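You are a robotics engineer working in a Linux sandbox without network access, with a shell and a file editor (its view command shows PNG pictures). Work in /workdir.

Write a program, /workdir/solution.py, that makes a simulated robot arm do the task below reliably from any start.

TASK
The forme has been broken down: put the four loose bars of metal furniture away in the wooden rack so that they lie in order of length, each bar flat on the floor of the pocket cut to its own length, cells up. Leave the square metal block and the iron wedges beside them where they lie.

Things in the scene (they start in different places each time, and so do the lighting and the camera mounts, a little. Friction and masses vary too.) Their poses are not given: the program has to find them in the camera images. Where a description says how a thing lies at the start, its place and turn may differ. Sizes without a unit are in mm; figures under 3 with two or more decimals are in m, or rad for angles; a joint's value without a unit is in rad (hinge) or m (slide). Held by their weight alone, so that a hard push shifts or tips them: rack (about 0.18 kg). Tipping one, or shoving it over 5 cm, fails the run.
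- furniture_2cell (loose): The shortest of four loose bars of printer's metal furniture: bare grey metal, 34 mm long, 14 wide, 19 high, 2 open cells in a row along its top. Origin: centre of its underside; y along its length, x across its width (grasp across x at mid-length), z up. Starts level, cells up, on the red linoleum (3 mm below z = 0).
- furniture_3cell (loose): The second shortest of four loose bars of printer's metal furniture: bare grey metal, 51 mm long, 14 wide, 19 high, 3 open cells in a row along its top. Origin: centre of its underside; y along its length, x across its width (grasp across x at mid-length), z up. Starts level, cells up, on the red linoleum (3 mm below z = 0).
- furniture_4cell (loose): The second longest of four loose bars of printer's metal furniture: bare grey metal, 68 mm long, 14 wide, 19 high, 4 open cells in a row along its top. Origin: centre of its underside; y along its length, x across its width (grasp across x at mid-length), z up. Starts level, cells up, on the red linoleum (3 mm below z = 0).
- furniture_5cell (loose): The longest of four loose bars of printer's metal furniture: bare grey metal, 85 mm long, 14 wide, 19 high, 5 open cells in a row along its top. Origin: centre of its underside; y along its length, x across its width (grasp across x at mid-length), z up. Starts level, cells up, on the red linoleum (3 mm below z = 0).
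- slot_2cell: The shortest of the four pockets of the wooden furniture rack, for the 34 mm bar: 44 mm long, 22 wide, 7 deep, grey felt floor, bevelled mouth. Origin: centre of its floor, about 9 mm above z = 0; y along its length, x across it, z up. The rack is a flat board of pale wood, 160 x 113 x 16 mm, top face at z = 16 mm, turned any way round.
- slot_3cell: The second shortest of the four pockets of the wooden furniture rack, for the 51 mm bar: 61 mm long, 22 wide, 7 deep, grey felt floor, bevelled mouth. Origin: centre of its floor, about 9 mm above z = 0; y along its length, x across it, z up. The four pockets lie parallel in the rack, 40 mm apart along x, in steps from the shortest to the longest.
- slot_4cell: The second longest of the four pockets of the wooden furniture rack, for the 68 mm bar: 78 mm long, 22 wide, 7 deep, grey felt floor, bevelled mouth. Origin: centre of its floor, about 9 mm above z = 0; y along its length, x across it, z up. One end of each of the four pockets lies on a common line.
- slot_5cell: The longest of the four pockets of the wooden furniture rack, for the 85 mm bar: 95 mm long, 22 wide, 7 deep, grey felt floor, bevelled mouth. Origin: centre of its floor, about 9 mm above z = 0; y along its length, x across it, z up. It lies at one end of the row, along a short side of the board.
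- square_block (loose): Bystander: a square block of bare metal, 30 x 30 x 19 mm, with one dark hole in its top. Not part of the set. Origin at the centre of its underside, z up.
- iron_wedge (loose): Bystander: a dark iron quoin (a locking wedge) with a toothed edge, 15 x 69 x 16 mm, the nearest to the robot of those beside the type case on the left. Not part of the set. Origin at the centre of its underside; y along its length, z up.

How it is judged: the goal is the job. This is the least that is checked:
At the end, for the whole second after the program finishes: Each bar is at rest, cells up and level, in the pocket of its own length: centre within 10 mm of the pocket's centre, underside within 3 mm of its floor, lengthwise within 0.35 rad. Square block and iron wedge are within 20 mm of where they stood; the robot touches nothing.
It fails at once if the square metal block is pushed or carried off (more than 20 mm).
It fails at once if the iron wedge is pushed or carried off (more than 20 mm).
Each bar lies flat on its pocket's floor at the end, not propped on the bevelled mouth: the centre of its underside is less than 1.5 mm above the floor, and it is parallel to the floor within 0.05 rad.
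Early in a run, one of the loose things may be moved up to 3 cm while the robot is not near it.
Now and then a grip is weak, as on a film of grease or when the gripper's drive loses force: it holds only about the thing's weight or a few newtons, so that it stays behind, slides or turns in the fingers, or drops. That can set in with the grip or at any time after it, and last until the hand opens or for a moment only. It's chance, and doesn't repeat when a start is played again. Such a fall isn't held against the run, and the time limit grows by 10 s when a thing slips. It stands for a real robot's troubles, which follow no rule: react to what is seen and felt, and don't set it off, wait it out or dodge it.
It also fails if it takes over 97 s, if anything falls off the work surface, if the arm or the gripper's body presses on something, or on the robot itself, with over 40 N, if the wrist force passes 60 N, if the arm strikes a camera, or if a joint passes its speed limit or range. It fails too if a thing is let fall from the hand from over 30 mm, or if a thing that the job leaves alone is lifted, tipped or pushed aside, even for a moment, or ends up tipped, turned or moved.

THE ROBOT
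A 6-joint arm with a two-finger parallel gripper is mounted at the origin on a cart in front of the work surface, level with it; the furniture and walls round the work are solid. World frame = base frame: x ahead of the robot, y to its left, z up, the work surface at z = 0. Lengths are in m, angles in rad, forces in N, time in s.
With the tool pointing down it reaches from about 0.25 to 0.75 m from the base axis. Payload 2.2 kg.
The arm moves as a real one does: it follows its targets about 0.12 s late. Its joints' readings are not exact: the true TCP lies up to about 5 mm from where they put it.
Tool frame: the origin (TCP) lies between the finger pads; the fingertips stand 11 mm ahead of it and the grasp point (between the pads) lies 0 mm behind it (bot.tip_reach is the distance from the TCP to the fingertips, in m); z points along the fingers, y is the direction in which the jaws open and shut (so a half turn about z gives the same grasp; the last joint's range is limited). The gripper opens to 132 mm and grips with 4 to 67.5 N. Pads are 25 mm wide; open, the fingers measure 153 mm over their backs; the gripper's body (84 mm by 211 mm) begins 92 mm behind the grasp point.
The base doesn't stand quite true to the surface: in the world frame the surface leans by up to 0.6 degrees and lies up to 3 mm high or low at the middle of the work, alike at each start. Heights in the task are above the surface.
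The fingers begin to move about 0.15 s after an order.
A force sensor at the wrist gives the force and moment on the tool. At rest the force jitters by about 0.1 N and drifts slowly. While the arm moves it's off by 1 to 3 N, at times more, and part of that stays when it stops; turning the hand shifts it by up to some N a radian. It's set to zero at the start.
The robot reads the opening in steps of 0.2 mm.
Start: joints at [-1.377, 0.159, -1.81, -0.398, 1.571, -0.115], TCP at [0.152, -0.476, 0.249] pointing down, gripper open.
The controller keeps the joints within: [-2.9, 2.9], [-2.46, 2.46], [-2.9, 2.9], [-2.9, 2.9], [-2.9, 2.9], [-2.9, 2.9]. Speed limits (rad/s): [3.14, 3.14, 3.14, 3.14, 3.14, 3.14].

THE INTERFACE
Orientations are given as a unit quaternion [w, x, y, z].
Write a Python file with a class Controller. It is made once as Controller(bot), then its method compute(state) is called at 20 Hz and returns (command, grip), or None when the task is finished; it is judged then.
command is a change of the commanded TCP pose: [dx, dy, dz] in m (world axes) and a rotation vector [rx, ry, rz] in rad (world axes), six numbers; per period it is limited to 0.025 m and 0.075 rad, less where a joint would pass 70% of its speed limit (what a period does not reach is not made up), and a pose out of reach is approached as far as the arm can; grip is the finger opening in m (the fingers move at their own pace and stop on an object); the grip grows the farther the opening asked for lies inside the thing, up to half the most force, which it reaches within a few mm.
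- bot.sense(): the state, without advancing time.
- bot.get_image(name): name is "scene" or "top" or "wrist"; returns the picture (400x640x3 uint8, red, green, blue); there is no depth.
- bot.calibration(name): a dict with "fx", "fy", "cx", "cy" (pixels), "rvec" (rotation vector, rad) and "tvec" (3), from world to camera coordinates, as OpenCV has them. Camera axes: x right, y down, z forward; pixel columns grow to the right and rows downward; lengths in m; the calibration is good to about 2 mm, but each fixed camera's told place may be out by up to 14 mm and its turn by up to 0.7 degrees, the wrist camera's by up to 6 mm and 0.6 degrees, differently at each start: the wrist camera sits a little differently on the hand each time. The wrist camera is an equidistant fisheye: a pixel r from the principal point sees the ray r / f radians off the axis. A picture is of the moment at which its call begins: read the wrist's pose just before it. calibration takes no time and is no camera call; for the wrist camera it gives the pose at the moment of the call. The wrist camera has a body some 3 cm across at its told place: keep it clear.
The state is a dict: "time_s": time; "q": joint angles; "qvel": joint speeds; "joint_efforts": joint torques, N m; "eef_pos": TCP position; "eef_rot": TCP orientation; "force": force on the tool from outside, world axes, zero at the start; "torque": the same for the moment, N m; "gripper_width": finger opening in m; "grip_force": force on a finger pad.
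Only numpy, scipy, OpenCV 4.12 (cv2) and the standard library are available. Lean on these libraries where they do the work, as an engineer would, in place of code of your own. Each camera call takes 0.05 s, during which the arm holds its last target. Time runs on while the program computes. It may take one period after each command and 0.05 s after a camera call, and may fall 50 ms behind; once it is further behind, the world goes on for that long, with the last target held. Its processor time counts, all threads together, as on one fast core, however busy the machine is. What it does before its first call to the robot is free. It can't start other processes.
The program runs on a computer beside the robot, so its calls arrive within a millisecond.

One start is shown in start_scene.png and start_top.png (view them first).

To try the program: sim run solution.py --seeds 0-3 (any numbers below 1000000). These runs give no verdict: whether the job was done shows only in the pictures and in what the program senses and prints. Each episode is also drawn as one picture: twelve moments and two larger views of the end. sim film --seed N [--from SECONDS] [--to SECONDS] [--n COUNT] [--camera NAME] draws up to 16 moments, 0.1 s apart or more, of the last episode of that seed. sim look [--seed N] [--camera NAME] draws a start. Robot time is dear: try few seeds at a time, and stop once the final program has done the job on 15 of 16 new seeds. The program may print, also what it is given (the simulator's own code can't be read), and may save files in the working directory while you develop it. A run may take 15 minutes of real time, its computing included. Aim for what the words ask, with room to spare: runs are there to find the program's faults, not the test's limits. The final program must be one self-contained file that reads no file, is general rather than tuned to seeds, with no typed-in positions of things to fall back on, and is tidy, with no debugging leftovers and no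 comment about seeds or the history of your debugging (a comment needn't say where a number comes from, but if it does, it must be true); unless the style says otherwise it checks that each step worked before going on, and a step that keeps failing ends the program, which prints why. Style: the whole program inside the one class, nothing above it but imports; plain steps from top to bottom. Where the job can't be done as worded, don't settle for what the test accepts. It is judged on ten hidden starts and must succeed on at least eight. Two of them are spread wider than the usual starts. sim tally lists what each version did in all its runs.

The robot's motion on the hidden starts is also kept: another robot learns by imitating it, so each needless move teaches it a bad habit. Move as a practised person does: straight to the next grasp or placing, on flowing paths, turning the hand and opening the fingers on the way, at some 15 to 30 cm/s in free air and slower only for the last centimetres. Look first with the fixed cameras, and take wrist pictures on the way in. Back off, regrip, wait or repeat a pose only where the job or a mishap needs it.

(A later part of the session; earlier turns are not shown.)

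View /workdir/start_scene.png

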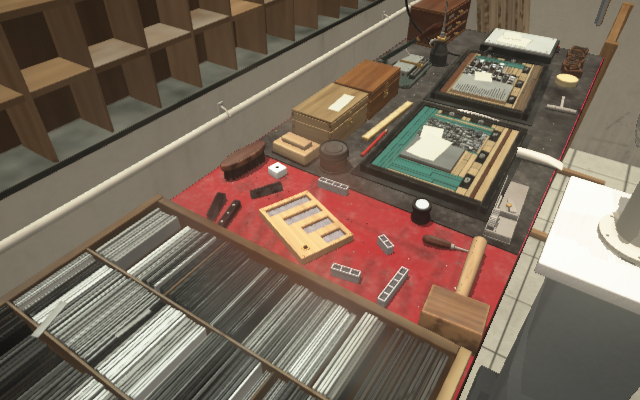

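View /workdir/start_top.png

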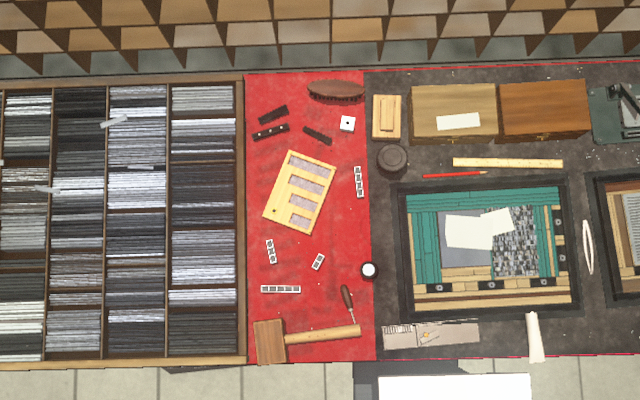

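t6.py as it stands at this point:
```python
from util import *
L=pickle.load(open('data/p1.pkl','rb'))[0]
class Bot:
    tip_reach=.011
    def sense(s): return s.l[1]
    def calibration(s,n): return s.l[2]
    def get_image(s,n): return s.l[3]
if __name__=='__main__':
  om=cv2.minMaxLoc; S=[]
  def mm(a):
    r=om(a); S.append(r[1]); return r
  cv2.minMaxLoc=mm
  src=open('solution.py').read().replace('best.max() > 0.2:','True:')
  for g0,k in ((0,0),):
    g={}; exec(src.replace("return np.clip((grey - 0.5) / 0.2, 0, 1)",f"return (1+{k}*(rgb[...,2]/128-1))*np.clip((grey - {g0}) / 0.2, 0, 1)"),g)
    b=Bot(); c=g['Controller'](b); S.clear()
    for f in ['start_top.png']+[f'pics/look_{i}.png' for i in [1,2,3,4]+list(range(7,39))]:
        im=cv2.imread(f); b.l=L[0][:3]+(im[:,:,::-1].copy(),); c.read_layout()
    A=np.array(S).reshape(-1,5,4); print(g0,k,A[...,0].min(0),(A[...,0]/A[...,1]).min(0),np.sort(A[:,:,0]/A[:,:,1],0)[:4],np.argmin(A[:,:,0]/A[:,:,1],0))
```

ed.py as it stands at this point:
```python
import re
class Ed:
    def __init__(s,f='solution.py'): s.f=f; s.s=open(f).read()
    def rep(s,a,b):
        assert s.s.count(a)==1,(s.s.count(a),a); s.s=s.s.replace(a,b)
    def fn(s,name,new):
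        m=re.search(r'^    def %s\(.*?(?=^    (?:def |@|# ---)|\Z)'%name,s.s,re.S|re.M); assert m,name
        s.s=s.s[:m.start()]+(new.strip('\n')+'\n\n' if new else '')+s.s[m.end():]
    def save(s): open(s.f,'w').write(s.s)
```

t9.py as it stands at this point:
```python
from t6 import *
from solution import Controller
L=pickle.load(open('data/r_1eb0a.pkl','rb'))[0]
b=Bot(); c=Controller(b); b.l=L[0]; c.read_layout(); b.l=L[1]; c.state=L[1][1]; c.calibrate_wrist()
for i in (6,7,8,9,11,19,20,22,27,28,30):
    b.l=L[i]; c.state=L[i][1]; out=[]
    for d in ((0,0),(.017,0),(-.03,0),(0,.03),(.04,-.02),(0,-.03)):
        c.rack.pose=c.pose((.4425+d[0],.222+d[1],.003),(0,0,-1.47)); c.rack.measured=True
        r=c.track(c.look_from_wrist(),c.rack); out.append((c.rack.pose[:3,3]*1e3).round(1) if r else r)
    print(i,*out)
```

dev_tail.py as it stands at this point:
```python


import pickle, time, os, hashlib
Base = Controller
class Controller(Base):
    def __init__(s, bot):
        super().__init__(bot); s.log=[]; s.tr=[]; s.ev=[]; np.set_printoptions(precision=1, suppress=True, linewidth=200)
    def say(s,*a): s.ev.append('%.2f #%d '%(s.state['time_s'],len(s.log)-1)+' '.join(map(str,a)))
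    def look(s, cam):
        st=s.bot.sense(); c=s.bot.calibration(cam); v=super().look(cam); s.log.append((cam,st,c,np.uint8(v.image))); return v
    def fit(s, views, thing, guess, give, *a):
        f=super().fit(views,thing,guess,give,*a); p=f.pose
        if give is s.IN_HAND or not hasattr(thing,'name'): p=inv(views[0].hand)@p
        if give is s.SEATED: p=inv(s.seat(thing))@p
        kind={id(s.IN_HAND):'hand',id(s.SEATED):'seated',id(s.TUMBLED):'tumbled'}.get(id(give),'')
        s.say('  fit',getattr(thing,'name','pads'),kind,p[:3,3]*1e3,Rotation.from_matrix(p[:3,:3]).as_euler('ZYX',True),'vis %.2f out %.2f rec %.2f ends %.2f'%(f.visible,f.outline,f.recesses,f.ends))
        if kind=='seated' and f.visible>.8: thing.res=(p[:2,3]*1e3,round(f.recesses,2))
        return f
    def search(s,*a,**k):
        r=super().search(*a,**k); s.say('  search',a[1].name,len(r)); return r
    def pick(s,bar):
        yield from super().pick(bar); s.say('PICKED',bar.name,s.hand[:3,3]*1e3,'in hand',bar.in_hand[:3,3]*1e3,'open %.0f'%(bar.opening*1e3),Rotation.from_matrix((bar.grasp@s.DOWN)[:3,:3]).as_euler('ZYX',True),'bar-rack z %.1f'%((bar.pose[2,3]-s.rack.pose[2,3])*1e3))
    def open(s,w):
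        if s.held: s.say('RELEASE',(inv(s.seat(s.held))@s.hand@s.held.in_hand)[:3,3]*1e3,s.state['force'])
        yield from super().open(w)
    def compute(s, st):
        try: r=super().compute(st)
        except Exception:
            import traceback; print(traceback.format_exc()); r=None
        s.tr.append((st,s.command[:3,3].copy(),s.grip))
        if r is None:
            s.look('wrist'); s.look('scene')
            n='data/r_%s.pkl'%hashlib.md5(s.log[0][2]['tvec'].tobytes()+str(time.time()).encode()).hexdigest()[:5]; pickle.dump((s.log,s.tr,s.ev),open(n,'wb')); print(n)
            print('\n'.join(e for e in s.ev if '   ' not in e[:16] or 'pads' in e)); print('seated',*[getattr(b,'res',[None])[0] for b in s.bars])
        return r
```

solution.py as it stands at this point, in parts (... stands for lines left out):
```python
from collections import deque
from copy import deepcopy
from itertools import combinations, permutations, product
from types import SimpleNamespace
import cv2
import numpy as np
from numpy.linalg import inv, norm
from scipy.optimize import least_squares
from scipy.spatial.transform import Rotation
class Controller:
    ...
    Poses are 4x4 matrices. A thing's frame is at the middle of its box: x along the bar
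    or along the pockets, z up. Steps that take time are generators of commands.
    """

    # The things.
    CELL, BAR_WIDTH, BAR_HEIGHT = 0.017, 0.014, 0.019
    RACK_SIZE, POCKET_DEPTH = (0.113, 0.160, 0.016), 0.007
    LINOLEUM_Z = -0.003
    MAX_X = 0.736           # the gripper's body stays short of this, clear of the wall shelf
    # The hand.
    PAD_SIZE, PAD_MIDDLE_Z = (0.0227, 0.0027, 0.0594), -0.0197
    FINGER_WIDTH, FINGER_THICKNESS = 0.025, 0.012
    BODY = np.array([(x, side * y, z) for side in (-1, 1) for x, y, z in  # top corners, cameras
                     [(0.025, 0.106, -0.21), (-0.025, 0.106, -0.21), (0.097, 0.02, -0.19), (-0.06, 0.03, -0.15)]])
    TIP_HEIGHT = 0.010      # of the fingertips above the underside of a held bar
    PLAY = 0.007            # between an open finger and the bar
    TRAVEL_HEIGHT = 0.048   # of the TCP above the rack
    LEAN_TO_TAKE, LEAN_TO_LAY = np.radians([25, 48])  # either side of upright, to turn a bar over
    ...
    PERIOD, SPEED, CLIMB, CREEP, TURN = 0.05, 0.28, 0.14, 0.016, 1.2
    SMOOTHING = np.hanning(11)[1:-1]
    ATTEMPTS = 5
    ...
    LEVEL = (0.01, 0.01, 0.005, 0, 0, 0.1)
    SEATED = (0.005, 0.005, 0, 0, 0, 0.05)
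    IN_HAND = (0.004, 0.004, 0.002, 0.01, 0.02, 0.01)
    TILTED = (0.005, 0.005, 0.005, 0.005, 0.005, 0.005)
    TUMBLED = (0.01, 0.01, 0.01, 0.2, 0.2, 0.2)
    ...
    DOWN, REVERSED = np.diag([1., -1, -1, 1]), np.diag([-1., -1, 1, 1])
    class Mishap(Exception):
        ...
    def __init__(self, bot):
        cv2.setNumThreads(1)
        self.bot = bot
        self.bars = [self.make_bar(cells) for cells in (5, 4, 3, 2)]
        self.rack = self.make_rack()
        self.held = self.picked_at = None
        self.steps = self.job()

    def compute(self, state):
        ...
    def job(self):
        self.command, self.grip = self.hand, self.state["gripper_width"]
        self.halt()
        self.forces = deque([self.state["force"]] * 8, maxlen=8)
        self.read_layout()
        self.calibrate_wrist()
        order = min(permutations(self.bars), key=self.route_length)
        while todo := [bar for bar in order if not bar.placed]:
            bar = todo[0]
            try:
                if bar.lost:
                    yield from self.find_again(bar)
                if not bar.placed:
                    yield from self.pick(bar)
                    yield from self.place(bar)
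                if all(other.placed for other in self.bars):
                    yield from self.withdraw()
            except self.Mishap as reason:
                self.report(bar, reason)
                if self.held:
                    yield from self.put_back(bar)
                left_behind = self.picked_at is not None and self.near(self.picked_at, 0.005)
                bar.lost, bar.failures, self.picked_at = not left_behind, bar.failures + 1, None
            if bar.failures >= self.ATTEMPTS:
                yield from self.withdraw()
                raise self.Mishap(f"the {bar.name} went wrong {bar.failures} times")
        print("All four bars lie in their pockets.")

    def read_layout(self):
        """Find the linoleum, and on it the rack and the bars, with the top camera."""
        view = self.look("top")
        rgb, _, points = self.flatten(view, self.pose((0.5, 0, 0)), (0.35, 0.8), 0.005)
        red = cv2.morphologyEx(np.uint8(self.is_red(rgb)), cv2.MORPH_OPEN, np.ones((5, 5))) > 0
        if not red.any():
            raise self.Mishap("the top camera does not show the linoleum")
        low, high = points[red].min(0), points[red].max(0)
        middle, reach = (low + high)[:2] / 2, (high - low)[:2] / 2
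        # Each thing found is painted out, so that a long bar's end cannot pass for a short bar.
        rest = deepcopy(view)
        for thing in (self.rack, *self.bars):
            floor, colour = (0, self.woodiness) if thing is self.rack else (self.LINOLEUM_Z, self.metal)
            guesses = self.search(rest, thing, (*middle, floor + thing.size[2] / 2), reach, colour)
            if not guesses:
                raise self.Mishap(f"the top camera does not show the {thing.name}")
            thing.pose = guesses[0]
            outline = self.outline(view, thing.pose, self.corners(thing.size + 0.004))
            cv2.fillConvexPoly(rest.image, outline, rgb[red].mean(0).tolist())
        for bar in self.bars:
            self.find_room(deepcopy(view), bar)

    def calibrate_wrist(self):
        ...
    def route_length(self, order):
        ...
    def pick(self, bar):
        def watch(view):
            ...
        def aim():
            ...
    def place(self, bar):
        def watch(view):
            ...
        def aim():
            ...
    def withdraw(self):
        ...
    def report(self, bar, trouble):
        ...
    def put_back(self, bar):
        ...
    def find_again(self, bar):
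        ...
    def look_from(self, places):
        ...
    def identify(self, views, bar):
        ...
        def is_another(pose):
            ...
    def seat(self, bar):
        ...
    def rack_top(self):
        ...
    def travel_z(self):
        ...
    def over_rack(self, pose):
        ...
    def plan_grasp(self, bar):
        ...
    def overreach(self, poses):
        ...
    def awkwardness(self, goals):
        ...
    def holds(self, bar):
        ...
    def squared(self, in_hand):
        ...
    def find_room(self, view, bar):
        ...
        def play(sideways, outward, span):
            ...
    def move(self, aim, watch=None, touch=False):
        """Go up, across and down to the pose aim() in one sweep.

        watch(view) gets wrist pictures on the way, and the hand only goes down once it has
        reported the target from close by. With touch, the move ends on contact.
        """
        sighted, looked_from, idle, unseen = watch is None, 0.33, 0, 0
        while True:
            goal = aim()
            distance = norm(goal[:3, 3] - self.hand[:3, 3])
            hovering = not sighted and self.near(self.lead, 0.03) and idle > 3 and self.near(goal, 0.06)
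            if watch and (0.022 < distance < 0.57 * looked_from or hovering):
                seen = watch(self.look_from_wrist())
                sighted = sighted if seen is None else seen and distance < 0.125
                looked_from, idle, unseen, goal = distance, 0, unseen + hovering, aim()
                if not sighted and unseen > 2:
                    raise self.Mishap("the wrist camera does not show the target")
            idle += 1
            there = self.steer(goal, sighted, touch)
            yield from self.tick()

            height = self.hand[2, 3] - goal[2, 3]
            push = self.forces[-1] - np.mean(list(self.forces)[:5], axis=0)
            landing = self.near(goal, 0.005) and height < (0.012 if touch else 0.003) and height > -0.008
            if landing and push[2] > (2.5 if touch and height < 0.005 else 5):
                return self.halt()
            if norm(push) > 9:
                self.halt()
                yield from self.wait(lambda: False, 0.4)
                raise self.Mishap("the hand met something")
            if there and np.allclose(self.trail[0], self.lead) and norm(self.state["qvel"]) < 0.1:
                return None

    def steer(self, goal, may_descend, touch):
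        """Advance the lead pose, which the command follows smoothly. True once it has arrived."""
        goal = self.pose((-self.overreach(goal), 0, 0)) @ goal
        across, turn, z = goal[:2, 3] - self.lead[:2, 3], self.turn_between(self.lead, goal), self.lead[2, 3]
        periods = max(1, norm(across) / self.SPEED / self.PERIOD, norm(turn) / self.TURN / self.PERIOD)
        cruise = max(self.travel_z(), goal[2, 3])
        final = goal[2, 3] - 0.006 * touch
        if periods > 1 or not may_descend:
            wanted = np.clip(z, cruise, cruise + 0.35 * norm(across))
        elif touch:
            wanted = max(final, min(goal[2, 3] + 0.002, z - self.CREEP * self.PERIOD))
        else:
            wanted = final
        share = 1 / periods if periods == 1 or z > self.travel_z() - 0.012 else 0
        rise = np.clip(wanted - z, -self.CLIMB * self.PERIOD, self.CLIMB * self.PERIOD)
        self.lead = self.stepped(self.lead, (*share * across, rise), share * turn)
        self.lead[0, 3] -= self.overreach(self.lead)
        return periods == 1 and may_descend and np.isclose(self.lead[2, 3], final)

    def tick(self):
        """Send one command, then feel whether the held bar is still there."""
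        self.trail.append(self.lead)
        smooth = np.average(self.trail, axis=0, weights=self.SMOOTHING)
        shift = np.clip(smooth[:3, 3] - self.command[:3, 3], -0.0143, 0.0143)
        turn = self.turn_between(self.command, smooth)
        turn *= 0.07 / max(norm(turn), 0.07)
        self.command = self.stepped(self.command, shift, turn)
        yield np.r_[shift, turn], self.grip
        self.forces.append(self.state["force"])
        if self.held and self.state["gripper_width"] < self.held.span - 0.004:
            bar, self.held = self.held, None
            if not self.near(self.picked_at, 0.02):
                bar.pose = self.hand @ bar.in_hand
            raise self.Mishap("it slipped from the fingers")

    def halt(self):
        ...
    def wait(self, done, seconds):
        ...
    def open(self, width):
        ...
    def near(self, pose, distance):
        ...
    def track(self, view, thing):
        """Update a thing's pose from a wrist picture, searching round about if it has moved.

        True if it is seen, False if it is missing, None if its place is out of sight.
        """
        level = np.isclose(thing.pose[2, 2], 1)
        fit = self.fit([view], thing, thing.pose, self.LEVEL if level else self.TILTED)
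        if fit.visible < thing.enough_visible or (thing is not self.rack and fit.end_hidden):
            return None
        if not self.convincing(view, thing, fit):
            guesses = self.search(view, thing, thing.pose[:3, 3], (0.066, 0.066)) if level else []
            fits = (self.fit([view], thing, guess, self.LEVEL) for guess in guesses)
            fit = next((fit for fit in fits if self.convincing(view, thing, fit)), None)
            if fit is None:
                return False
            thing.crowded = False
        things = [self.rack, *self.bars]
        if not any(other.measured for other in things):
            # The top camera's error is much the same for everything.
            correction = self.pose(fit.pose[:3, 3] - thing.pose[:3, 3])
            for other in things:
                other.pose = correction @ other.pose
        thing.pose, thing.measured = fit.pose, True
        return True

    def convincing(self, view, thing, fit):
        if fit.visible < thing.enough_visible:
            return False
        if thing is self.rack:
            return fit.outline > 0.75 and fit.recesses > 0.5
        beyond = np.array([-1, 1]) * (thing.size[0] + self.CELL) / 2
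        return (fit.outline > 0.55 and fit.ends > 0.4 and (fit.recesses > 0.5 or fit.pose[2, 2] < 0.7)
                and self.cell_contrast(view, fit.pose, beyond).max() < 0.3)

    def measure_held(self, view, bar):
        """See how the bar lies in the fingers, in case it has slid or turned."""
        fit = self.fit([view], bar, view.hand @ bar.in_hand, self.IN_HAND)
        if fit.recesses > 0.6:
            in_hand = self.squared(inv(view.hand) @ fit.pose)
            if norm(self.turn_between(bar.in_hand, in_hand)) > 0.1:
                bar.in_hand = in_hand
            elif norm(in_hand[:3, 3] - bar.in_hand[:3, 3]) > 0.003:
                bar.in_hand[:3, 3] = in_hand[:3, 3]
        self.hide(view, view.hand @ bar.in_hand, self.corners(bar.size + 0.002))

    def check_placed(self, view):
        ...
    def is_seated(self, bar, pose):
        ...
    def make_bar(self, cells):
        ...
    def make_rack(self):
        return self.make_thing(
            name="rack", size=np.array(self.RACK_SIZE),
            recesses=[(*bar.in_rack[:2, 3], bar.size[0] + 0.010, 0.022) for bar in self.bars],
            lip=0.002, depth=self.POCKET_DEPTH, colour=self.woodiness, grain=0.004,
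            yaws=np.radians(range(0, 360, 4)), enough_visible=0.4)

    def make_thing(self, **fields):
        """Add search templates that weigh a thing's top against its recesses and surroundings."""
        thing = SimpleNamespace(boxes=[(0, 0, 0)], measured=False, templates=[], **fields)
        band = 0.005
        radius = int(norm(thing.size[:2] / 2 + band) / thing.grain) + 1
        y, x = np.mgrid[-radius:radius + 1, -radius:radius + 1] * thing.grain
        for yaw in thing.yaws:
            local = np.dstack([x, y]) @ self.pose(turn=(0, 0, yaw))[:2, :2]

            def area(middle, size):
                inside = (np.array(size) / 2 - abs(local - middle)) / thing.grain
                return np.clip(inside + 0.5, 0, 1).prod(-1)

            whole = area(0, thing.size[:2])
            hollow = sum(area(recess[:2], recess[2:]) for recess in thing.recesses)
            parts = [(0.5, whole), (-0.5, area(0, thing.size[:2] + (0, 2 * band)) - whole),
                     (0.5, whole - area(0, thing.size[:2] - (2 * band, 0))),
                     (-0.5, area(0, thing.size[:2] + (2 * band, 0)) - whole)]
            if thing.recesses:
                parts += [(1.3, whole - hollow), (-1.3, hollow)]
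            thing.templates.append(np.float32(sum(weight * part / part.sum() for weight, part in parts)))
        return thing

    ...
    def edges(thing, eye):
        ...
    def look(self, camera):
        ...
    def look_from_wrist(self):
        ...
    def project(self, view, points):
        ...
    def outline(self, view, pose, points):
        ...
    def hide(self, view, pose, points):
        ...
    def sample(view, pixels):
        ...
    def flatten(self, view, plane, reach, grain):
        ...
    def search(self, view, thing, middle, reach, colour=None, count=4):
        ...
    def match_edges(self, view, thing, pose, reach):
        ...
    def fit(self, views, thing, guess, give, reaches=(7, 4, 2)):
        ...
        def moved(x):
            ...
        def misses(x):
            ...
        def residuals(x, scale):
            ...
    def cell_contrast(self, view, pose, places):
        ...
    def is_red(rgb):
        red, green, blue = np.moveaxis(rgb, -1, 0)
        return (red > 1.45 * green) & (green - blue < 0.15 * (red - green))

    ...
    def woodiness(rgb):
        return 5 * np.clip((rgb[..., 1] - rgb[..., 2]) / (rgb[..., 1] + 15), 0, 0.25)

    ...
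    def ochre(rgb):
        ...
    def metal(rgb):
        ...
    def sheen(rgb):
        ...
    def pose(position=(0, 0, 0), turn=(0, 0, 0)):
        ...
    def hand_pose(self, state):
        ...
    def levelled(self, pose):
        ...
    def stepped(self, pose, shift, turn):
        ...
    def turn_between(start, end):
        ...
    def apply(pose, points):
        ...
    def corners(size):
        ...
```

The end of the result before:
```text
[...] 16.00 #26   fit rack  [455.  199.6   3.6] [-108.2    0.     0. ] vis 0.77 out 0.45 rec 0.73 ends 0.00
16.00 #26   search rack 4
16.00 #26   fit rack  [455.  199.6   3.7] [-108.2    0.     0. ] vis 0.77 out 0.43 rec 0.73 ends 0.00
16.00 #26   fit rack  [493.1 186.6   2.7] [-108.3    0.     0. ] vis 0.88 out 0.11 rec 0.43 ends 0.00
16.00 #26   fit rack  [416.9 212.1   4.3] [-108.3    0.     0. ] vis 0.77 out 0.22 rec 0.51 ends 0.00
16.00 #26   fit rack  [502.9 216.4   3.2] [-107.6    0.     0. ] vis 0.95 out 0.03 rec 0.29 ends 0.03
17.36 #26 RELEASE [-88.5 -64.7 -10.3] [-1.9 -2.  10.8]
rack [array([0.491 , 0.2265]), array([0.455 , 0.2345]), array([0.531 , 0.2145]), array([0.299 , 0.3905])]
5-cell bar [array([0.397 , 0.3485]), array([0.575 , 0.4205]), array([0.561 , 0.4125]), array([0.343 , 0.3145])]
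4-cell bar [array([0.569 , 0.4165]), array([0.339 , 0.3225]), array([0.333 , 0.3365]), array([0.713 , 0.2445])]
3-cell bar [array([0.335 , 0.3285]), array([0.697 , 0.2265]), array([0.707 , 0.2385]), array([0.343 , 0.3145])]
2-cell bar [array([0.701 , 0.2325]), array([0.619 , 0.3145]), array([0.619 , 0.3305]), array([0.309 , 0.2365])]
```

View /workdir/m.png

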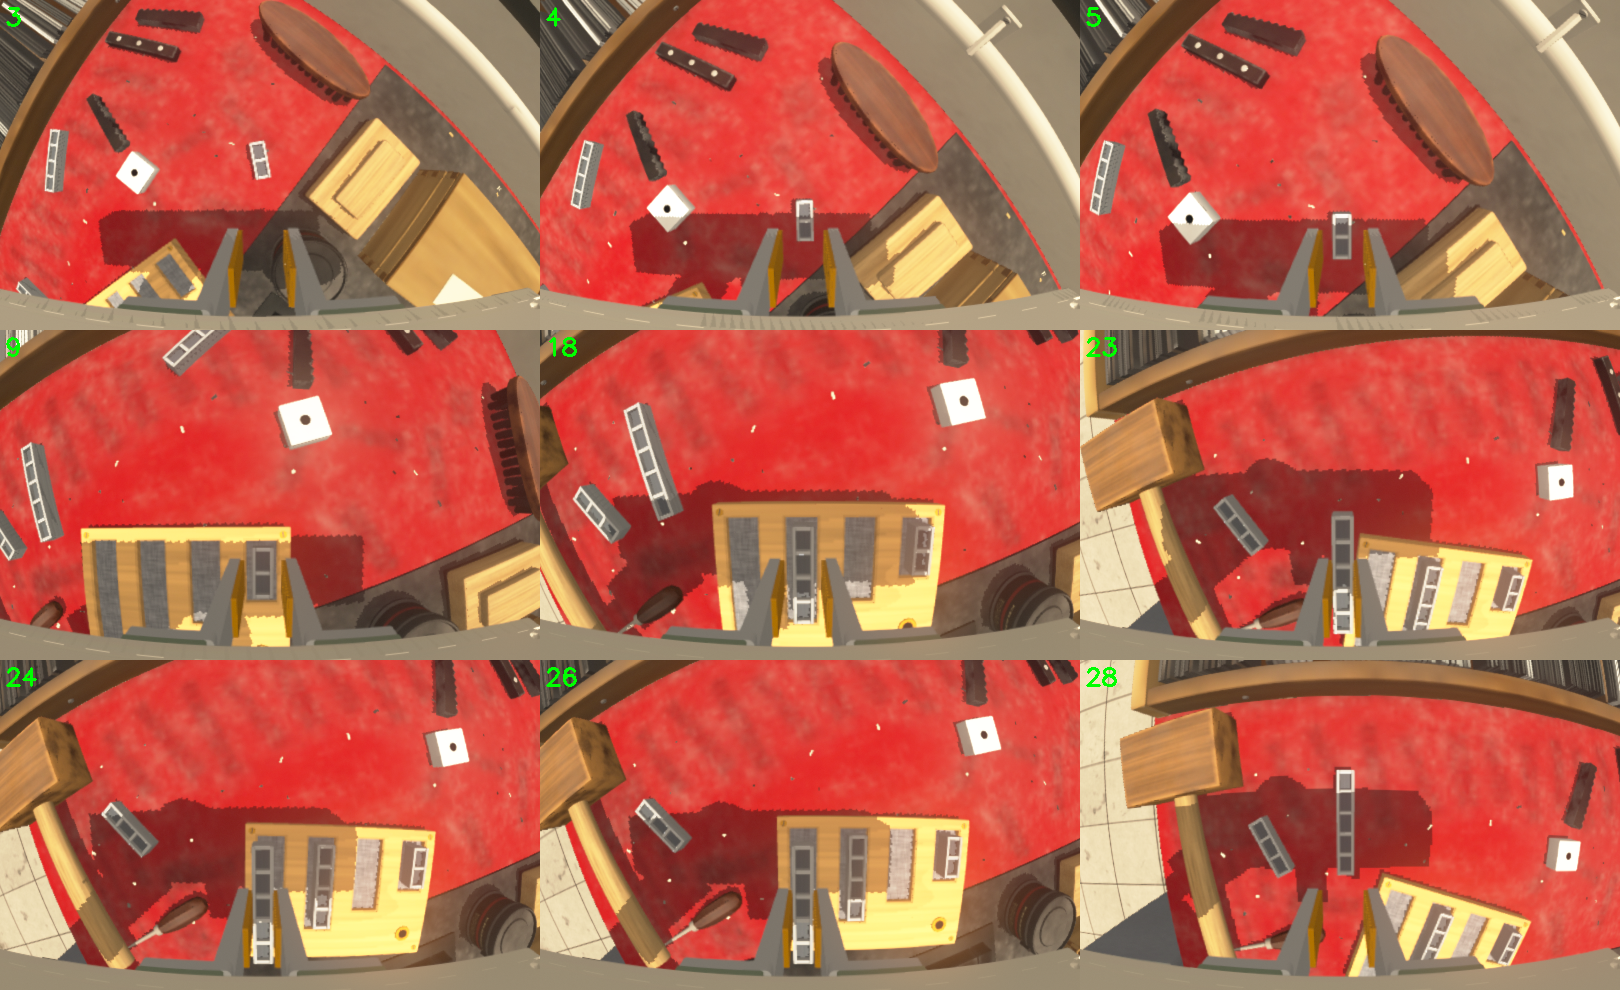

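```bash
cd /workdir; cat > t11.py <<'E'
from t6 import *
from solution import Controller
L=pickle.load(open('data/r_7ea99.pkl','rb'))[0]
b=Bot(); c=Controller(b); b.l=L[0]; c.read_layout(); b.l=L[1]; c.state=L[1][1]; c.calibrate_wrist()
b.l=L[26]; c.state=b.l[1]; v=c.look_from_wrist()
f=c.fit([v],c.rack,c.pose((.455,.1996,.0035),(0,0,np.radians(-108.3))),c.LEVEL); print(f.outline,f.recesses)
m=c.match_edges(v,c.rack,f.pose,2); P=c.project(v,c.apply(f.pose,m.points)); r=np.sum((P-m.pixels)*m.normals,1)
s=7; im=cv2.resize(b.l[3][:,:,::-1],None,fx=s,fy=s,interpolation=cv2.INTER_NEAREST)
for p,q,fl,x in zip(P,m.pixels,m.flags.T,r):
    if fl[0]: cv2.circle(im,np.int32((p+.5)*s),3,(0,0,0) if not fl[1] else (0,255,0) if abs(x)<1 else (255,0,0),-1)
cv2.imwrite('m.png',im[140*s:310*s,270*s:490*s])
print(r[m.flags[0]&~m.flags[2]].round(1)); print(b.l[3][152:163,340],b.l[3][230,466:478])
E
python3 t11.py
```

View /workdir/m.png

```text
0.4186046511627907 0.7452830188679245
[-0.4 -0.4 -0.3  0.3 -0.2  0.4 -0.3 -0.4 -0.3 -0.3 -0.3 -0.   0.1  0.   0.1  0.1  0.1  0.2  0.1  0.1 -0.6 -1.  -2.3 -0.1  0.6 -1.4 -1.6 -0.1 -0.  -2.1 -2.3 -2.2 -2.
 -0.9 -1.2  0.3  0.   0.2 -2.7 -1.  -1.  -0.9  1.3 -1.2  1.5  1.5 -1.2  1.6 -1.1  1.7  1.4  1.8  1.6  2.9  2.7  0.1 -0.2 -0.3 -0.4 -0.4 -0.4 -0.3 -0.2 -0.3 -0.4  0.4
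 -0.1 -0.  -0.1 -0.1 -0.2  1.1  1.1  1.2  1.1  1.1 -0.8 -0.9  1.   1.   1.1 -1.3 -0.7 -0.9 -0.4 -0.6]
[[145  45  35]
 [146  47  39]
 [147  53  42]
 [153  82  52]
 [173 119  68]
 [205 146  82]
 [209 148  83]
 [209 148  82]
 [209 148  83]
 [208 147  83]
 [207 146  81]] [[255 243 138]
 [255 243 137]
 [255 243 137]
 [255 242 136]
 [255 242 137]
 [255 241 136]
 [253 219 118]
 [180 120  65]
 [139  88  55]
 [137  90  59]
 [145 101  71]
 [147 103  74]]
```

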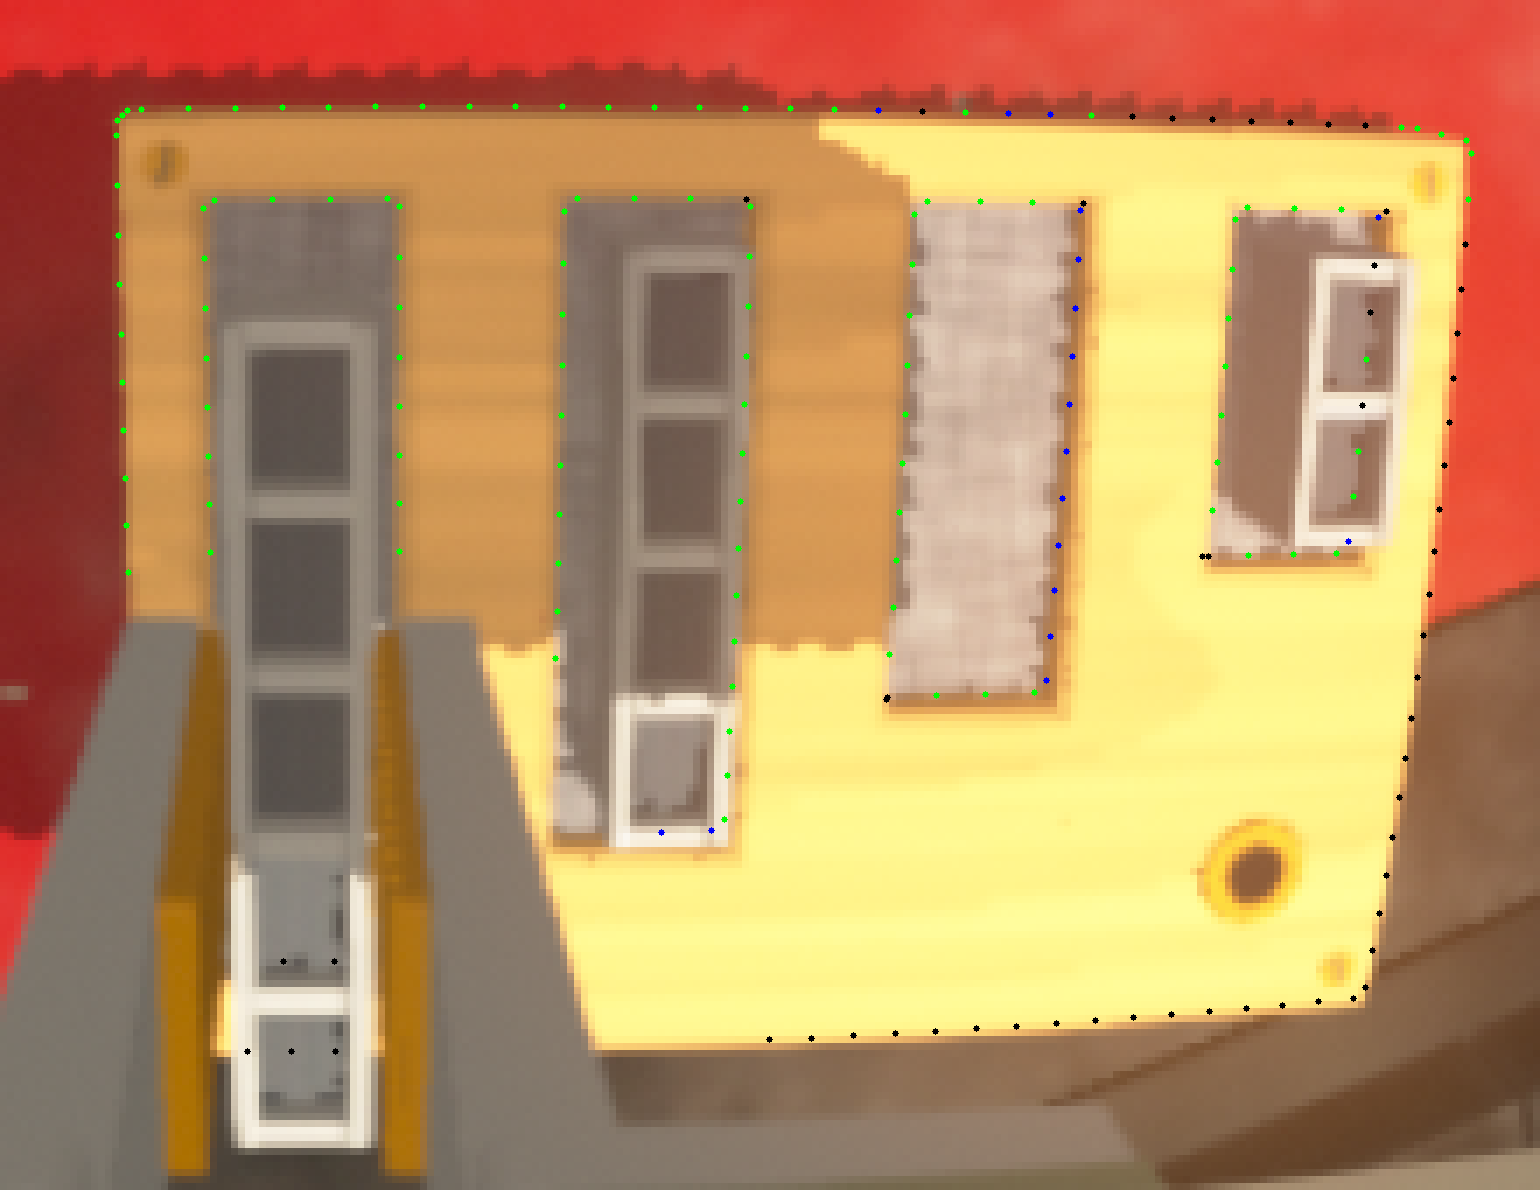

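```bash
cd /workdir; python3 - <<'E'
from ed import Ed
e=Ed()
e.rep("5 * np.clip((rgb[..., 1] - rgb[..., 2]) / (rgb[..., 1] + 15), 0, 0.25)","np.log(np.maximum(rgb[..., 1] - rgb[..., 2], 0) + 15)")
e.rep("0.15 * (red - green)","0.25 * (red - green)")
e.rep("            return fit.outline > 0.75 and fit.recesses > 0.5\n","            return fit.outline > 0.7 and fit.recesses > 0.35 and fit.pose[:2, 0] @ thing.pose[:2, 0] > 0\n")
e.rep("enough_visible=0.4","enough_visible=0.33")
e.rep("self.rack = self.make_rack()","self.rack, self.block = self.make_rack(), self.make_block()")
e.rep("    def make_thing(",'''    def make_block(self):
        return self.make_thing(name="square block", size=np.array([0.030, 0.030, 0.019]), recesses=[],
                               grain=0.002, yaws=np.radians(range(0, 90, 10)))

    def make_thing(''')
e.rep("(self.rack, *self.bars)","(self.rack, self.block, *self.bars)")
e.rep("the rack and the bars, with","the rack, the block and the bars, with")
e.rep("    LINOLEUM_Z = -0.003\n","    LINOLEUM_Z = -0.003\n    SLOPE = -0.009          # of the surface along x, as the base stands to it\n")
e.rep('''        things = [self.rack, *self.bars]
''','''        z = self.rack.pose[2, 3] + self.SLOPE * (fit.pose[0, 3] - self.rack.pose[0, 3])
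        if thing is not self.rack and level and self.rack.measured and abs(fit.pose[2, 3] - z) < 0.006:
            # The big rack tells the height of a bar on the linoleum better than the bar's own size.
            fit.pose[2, 3] = z
            fit = self.fit([view], thing, fit.pose, self.FLAT)
        things = [self.rack, *self.bars]
''')
e.s=e.s.replace("SEATED","FLAT")
e.rep("in_hand[:3, 3]) > 0.003:","in_hand[:3, 3]) > 0.004:")
e.rep("0.006 * touch","0.007 * touch")
e.rep("        sighted, looked_from, idle, unseen = watch is None, 0.33, 0, 0\n","""        sighted, idle, unseen = watch is None, 0, 0
        looked_from = min(0.33, 1.3 * norm(aim()[:3, 3] - self.hand[:3, 3]))
        forces = deque([self.state["force"]] * 8, maxlen=8)
""")
e.rep('''        self.forces = deque([self.state["force"]] * 8, maxlen=8)\n''',"")
e.rep('''        self.forces.append(self.state["force"])\n''',"")
e.rep('''            push = self.forces[-1] - np.mean(list(self.forces)[:5], axis=0)
''','''            forces.append(self.state["force"])
            push = forces[-1] - np.mean(list(forces)[:5], axis=0)
''')
e.save()
e=Ed('dev_tail.py')
e.rep("        if give is s.SEATED: p","        seated=give is s.FLAT and thing.placed\n        if seated: p")
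e.rep("id(s.SEATED):'seated'","id(s.FLAT):'seated' if seated else 'flat'")
e.rep("f.visible>.8","f.visible>.5")
e.save()
E
python3 t11.py | head -1; python3 t9.py | cut -c1-140; python3 t6.py;  cat solution.py dev_tail.py > dev.py; sim run dev.py --seeds 1,6,24
```

```text
0.9534883720930233 0.7641509433962265
6 [442.9 222.5   3.3] [442.9 222.5   3.3] [442.9 222.5   3.3] [442.9 222.5   3.3] [442.9 222.5   3.3] [442.9 222.5   3.3]
7 [442.6 222.5   3.5] [442.6 222.5   3.5] [442.6 222.5   3.5] [442.6 222.5   3.5] [442.6 222.5   3.5] [442.6 222.5   3.5]
8 [442.4 222.4   3.3] [442.4 222.4   3.4] [442.4 222.4   3.3] [442.4 222.4   3.3] [442.4 222.4   3.3] [442.4 222.4   3.3]
9 [442.2 222.4   3. ] [442.2 222.4   3. ] [442.2 222.4   3. ] [442.2 222.4   3. ] [442.2 222.4   3. ] [442.2 222.4   3. ]
11 [442.2 222.4   3. ] [442.2 222.4   3. ] [442.2 222.4   3. ] [442.2 222.4   3. ] [442.2 222.4   2.9] [442.2 222.4   3. ]
19 [442.7 222.4   3.7] [442.7 222.4   3.7] [442.7 222.4   3.6] [442.7 222.4   3.6] [442.7 222.4   3.6] [442.7 222.4   3.6]
20 [442.4 222.4   3.5] [442.4 222.4   3.5] [442.4 222.4   3.5] [442.4 222.4   3.5] [442.4 222.4   3.4] [442.4 222.4   3.5]
22 [442.  222.4   3.2] [442.1 222.4   3.1] [442.  222.4   3.2] [442.1 222.4   3.1] [442.  222.4   3.2] [442.1 222.4   3.1]
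27 [442.5 221.8   2.3] [442.5 221.8   2.3] [442.5 221.8   2.3] [442.5 221.8   2.3] [442.5 221.8   2.3] [442.5 221.8   2.3]
28 [442.5 222.    3. ] [442.5 222.    3. ] [442.5 222.    3. ] [442.5 222.    3. ] [442.5 222.    3. ] [442.5 222.    3. ]
30 [442.5 222.    3.2] [442.5 222.    3.2] [442.5 222.    3.2] [442.5 222.    3.2] [442.5 222.    3.2] [442.5 222.    3.2]
seed 1: ran (24.62 s, 0.33 s of it while the program computed)
  peaks (forces smoothed over 0.04 s; joint_speed as a share of its limit): {'wrist_N': 9.68, 'joint_speed': 0.53}
  printed:
    20.1 s, 4-cell bar: it is not seated.
    All four bars lie in their pockets.
    data/r_b9dab.pkl
    0.00 #1   fit pads  [-1.8 -2.4 -3.1] [-0.1 -0.1  0. ] vis 1.00 out 0.98 rec nan ends 0.96
    4.72 #5 PICKED 2-cell bar [662.2 199.8  15.1] in hand [ 2.   0.  13.8] open 28 [-0.  -8.6 -0. ] bar-rack z -1.9
    6.62 #8 RELEASE [-0.3  0.7 -0.3] [-1.6  0.7  5.9]
    9.17 #12 PICKED 4-cell bar [536.3 388.1  14.2] in hand [-0.2  0.  12.6] open 28 [ 0.  0. -0.] bar-rack z -0.7
    11.52 #15 RELEASE [-0.1  0.7 -3.3] [-3.  -0.3  9.1]
    13.82 #19 PICKED 5-cell bar [363.5 323.5  16.5] in hand [ 0.2  0.  12.8] open 28 [ 0.  0. -0.] bar-rack z 0.9
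    15.42 #21 RELEASE [-0.6  0.3  1.1] [-1.6  0.5  7.1]
    17.82 #25 PICKED 3-cell bar [302.7 304.9  16.1] in hand [ 0.3  0.  12.6] open 28 [ 0.  0. -0.] bar-rack z 1.4
    19.82 #29 RELEASE [ 0.   0.6 -0.2] [-0.9  0.5  3.9]
    seated [-0.9  1.2] [-4.1  1. ] [-0.5  0.9] [-1.2 -0.1]
seed 6: ran (22.95 s, 0.1 s of it while the program computed)
  peaks (forces smoothed over 0.04 s; joint_speed as a share of its limit): {'wrist_N': 9.47, 'joint_speed': 0.5}
  printed:
    All four bars lie in their pockets.
    data/r_46288.pkl
    0.00 #1   fit pads  [ 0.3  3.4 -6.8] [-0.1 -0.1  0.1] vis 1.00 out 1.00 rec nan ends 1.00
    4.65 #5 PICKED 3-cell bar [321.8 296.   15.2] in hand [-0.2  0.  12.6] open 28 [ 0.  0. -0.] bar-rack z 1.8
    6.45 #8 RELEASE [-0.3  0.2 -0.9] [-1.8 -0.9  2.8]
    8.90 #12 PICKED 2-cell bar [493.6 394.7  13.3] in hand [-0.1  0.  12.6] open 26 [ 0.  0. -0.] bar-rack z 0.2
    10.65 #14 RELEASE [ 0.7 -0.1 -1.4] [-2.4 -1.6  9.2]
    13.00 #18 PICKED 4-cell bar [371.4 387.6  15.2] in hand [-0.5  0.  12.9] open 28 [ 0.  0. -0.] bar-rack z 1.3
    15.05 #21 RELEASE [ 0.4 -0.4 -1.1] [-2.3 -1.3  4.3]
    17.95 #25 PICKED 5-cell bar [654.3 252.6  14.1] in hand [ 1.   0.  14.2] open 28 [-0.  14.3 -0. ] bar-rack z -1.2
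    20.30 #27 RELEASE [ 0.5 -0.7 -3.1] [-2.7 -1.3  8.7]
    seated [ 2.9 -1.3] [ 2.  -0.6] [ 1.1 -0.3] [ 2.2 -1.3]
seed 24: ran (24.77 s, 0.12 s of it while the program computed)
  peaks (forces smoothed over 0.04 s; joint_speed as a share of its limit): {'wrist_N': 8.62, 'joint_speed': 0.48}
  printed:
    All four bars lie in their pockets.
    data/r_8d5a1.pkl
    0.00 #1   fit pads  [ 5.5 -3.  -0.4] [-0.1  0.1  0.1] vis 1.00 out 0.98 rec nan ends 0.96
    4.67 #5 PICKED 4-cell bar [377.6 260.3  15.1] in hand [-0.4  0.  12.3] open 28 [180.   0.   0.] bar-rack z 1.5
    6.72 #8 RELEASE [-0.1 -1.1 -0.4] [-0.4 -0.1  3.9]
    9.97 #11 PICKED 3-cell bar [618.4 194.8  13.6] in hand [-0.3  0.  12.8] open 27 [ 0.  0. -0.] bar-rack z -0.7
    12.27 #13 RELEASE [-0.4 -0.7 -2.5] [-0.5 -0.4  3.1]
    15.02 #18 PICKED 2-cell bar [476.3 384.6  14.5] in hand [ 7.3  0.  12.7] open 19 [ 0.  0. -0.] bar-rack z 0.6
    16.92 #21 RELEASE [-1.  -0.9 -1.5] [-1.2 -1.5  7.9]
    19.72 #25 PICKED 5-cell bar [358.4 365.2  15.6] in hand [-0.4  0.  12.9] open 28 [ 0.  0. -0.] bar-rack z 4.8
    22.12 #29 RELEASE [ 0.1  0.  -1.3] [ 0.1 -0.2  2.7]
    seated [ 0.8 -0.9] [ 0.7 -0.5] [ 0.9 -1. ] [ 0.4 -1.9]
seed 1 drawn, picture: /workdir/pics/film_11_1.png
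seed 6 drawn, picture: /workdir/pics/film_11_6.png
seed 24 drawn, picture: /workdir/pics/film_11_24.png
3 run
Traceback (most recent call last):
  File "/workdir/t6.py", line 19, in <module>
    A=np.array(S).reshape(-1,5,4); print(g0,k,A[...,0].min(0),(A[...,0]/A[...,1]).min(0),np.sort(A[:,:,0]/A[:,:,1],0)[:4],np.argmin(A[:,:,0]/A[:,:,1],0))
ValueError: cannot reshape array of size 888 into shape (5,4)
```

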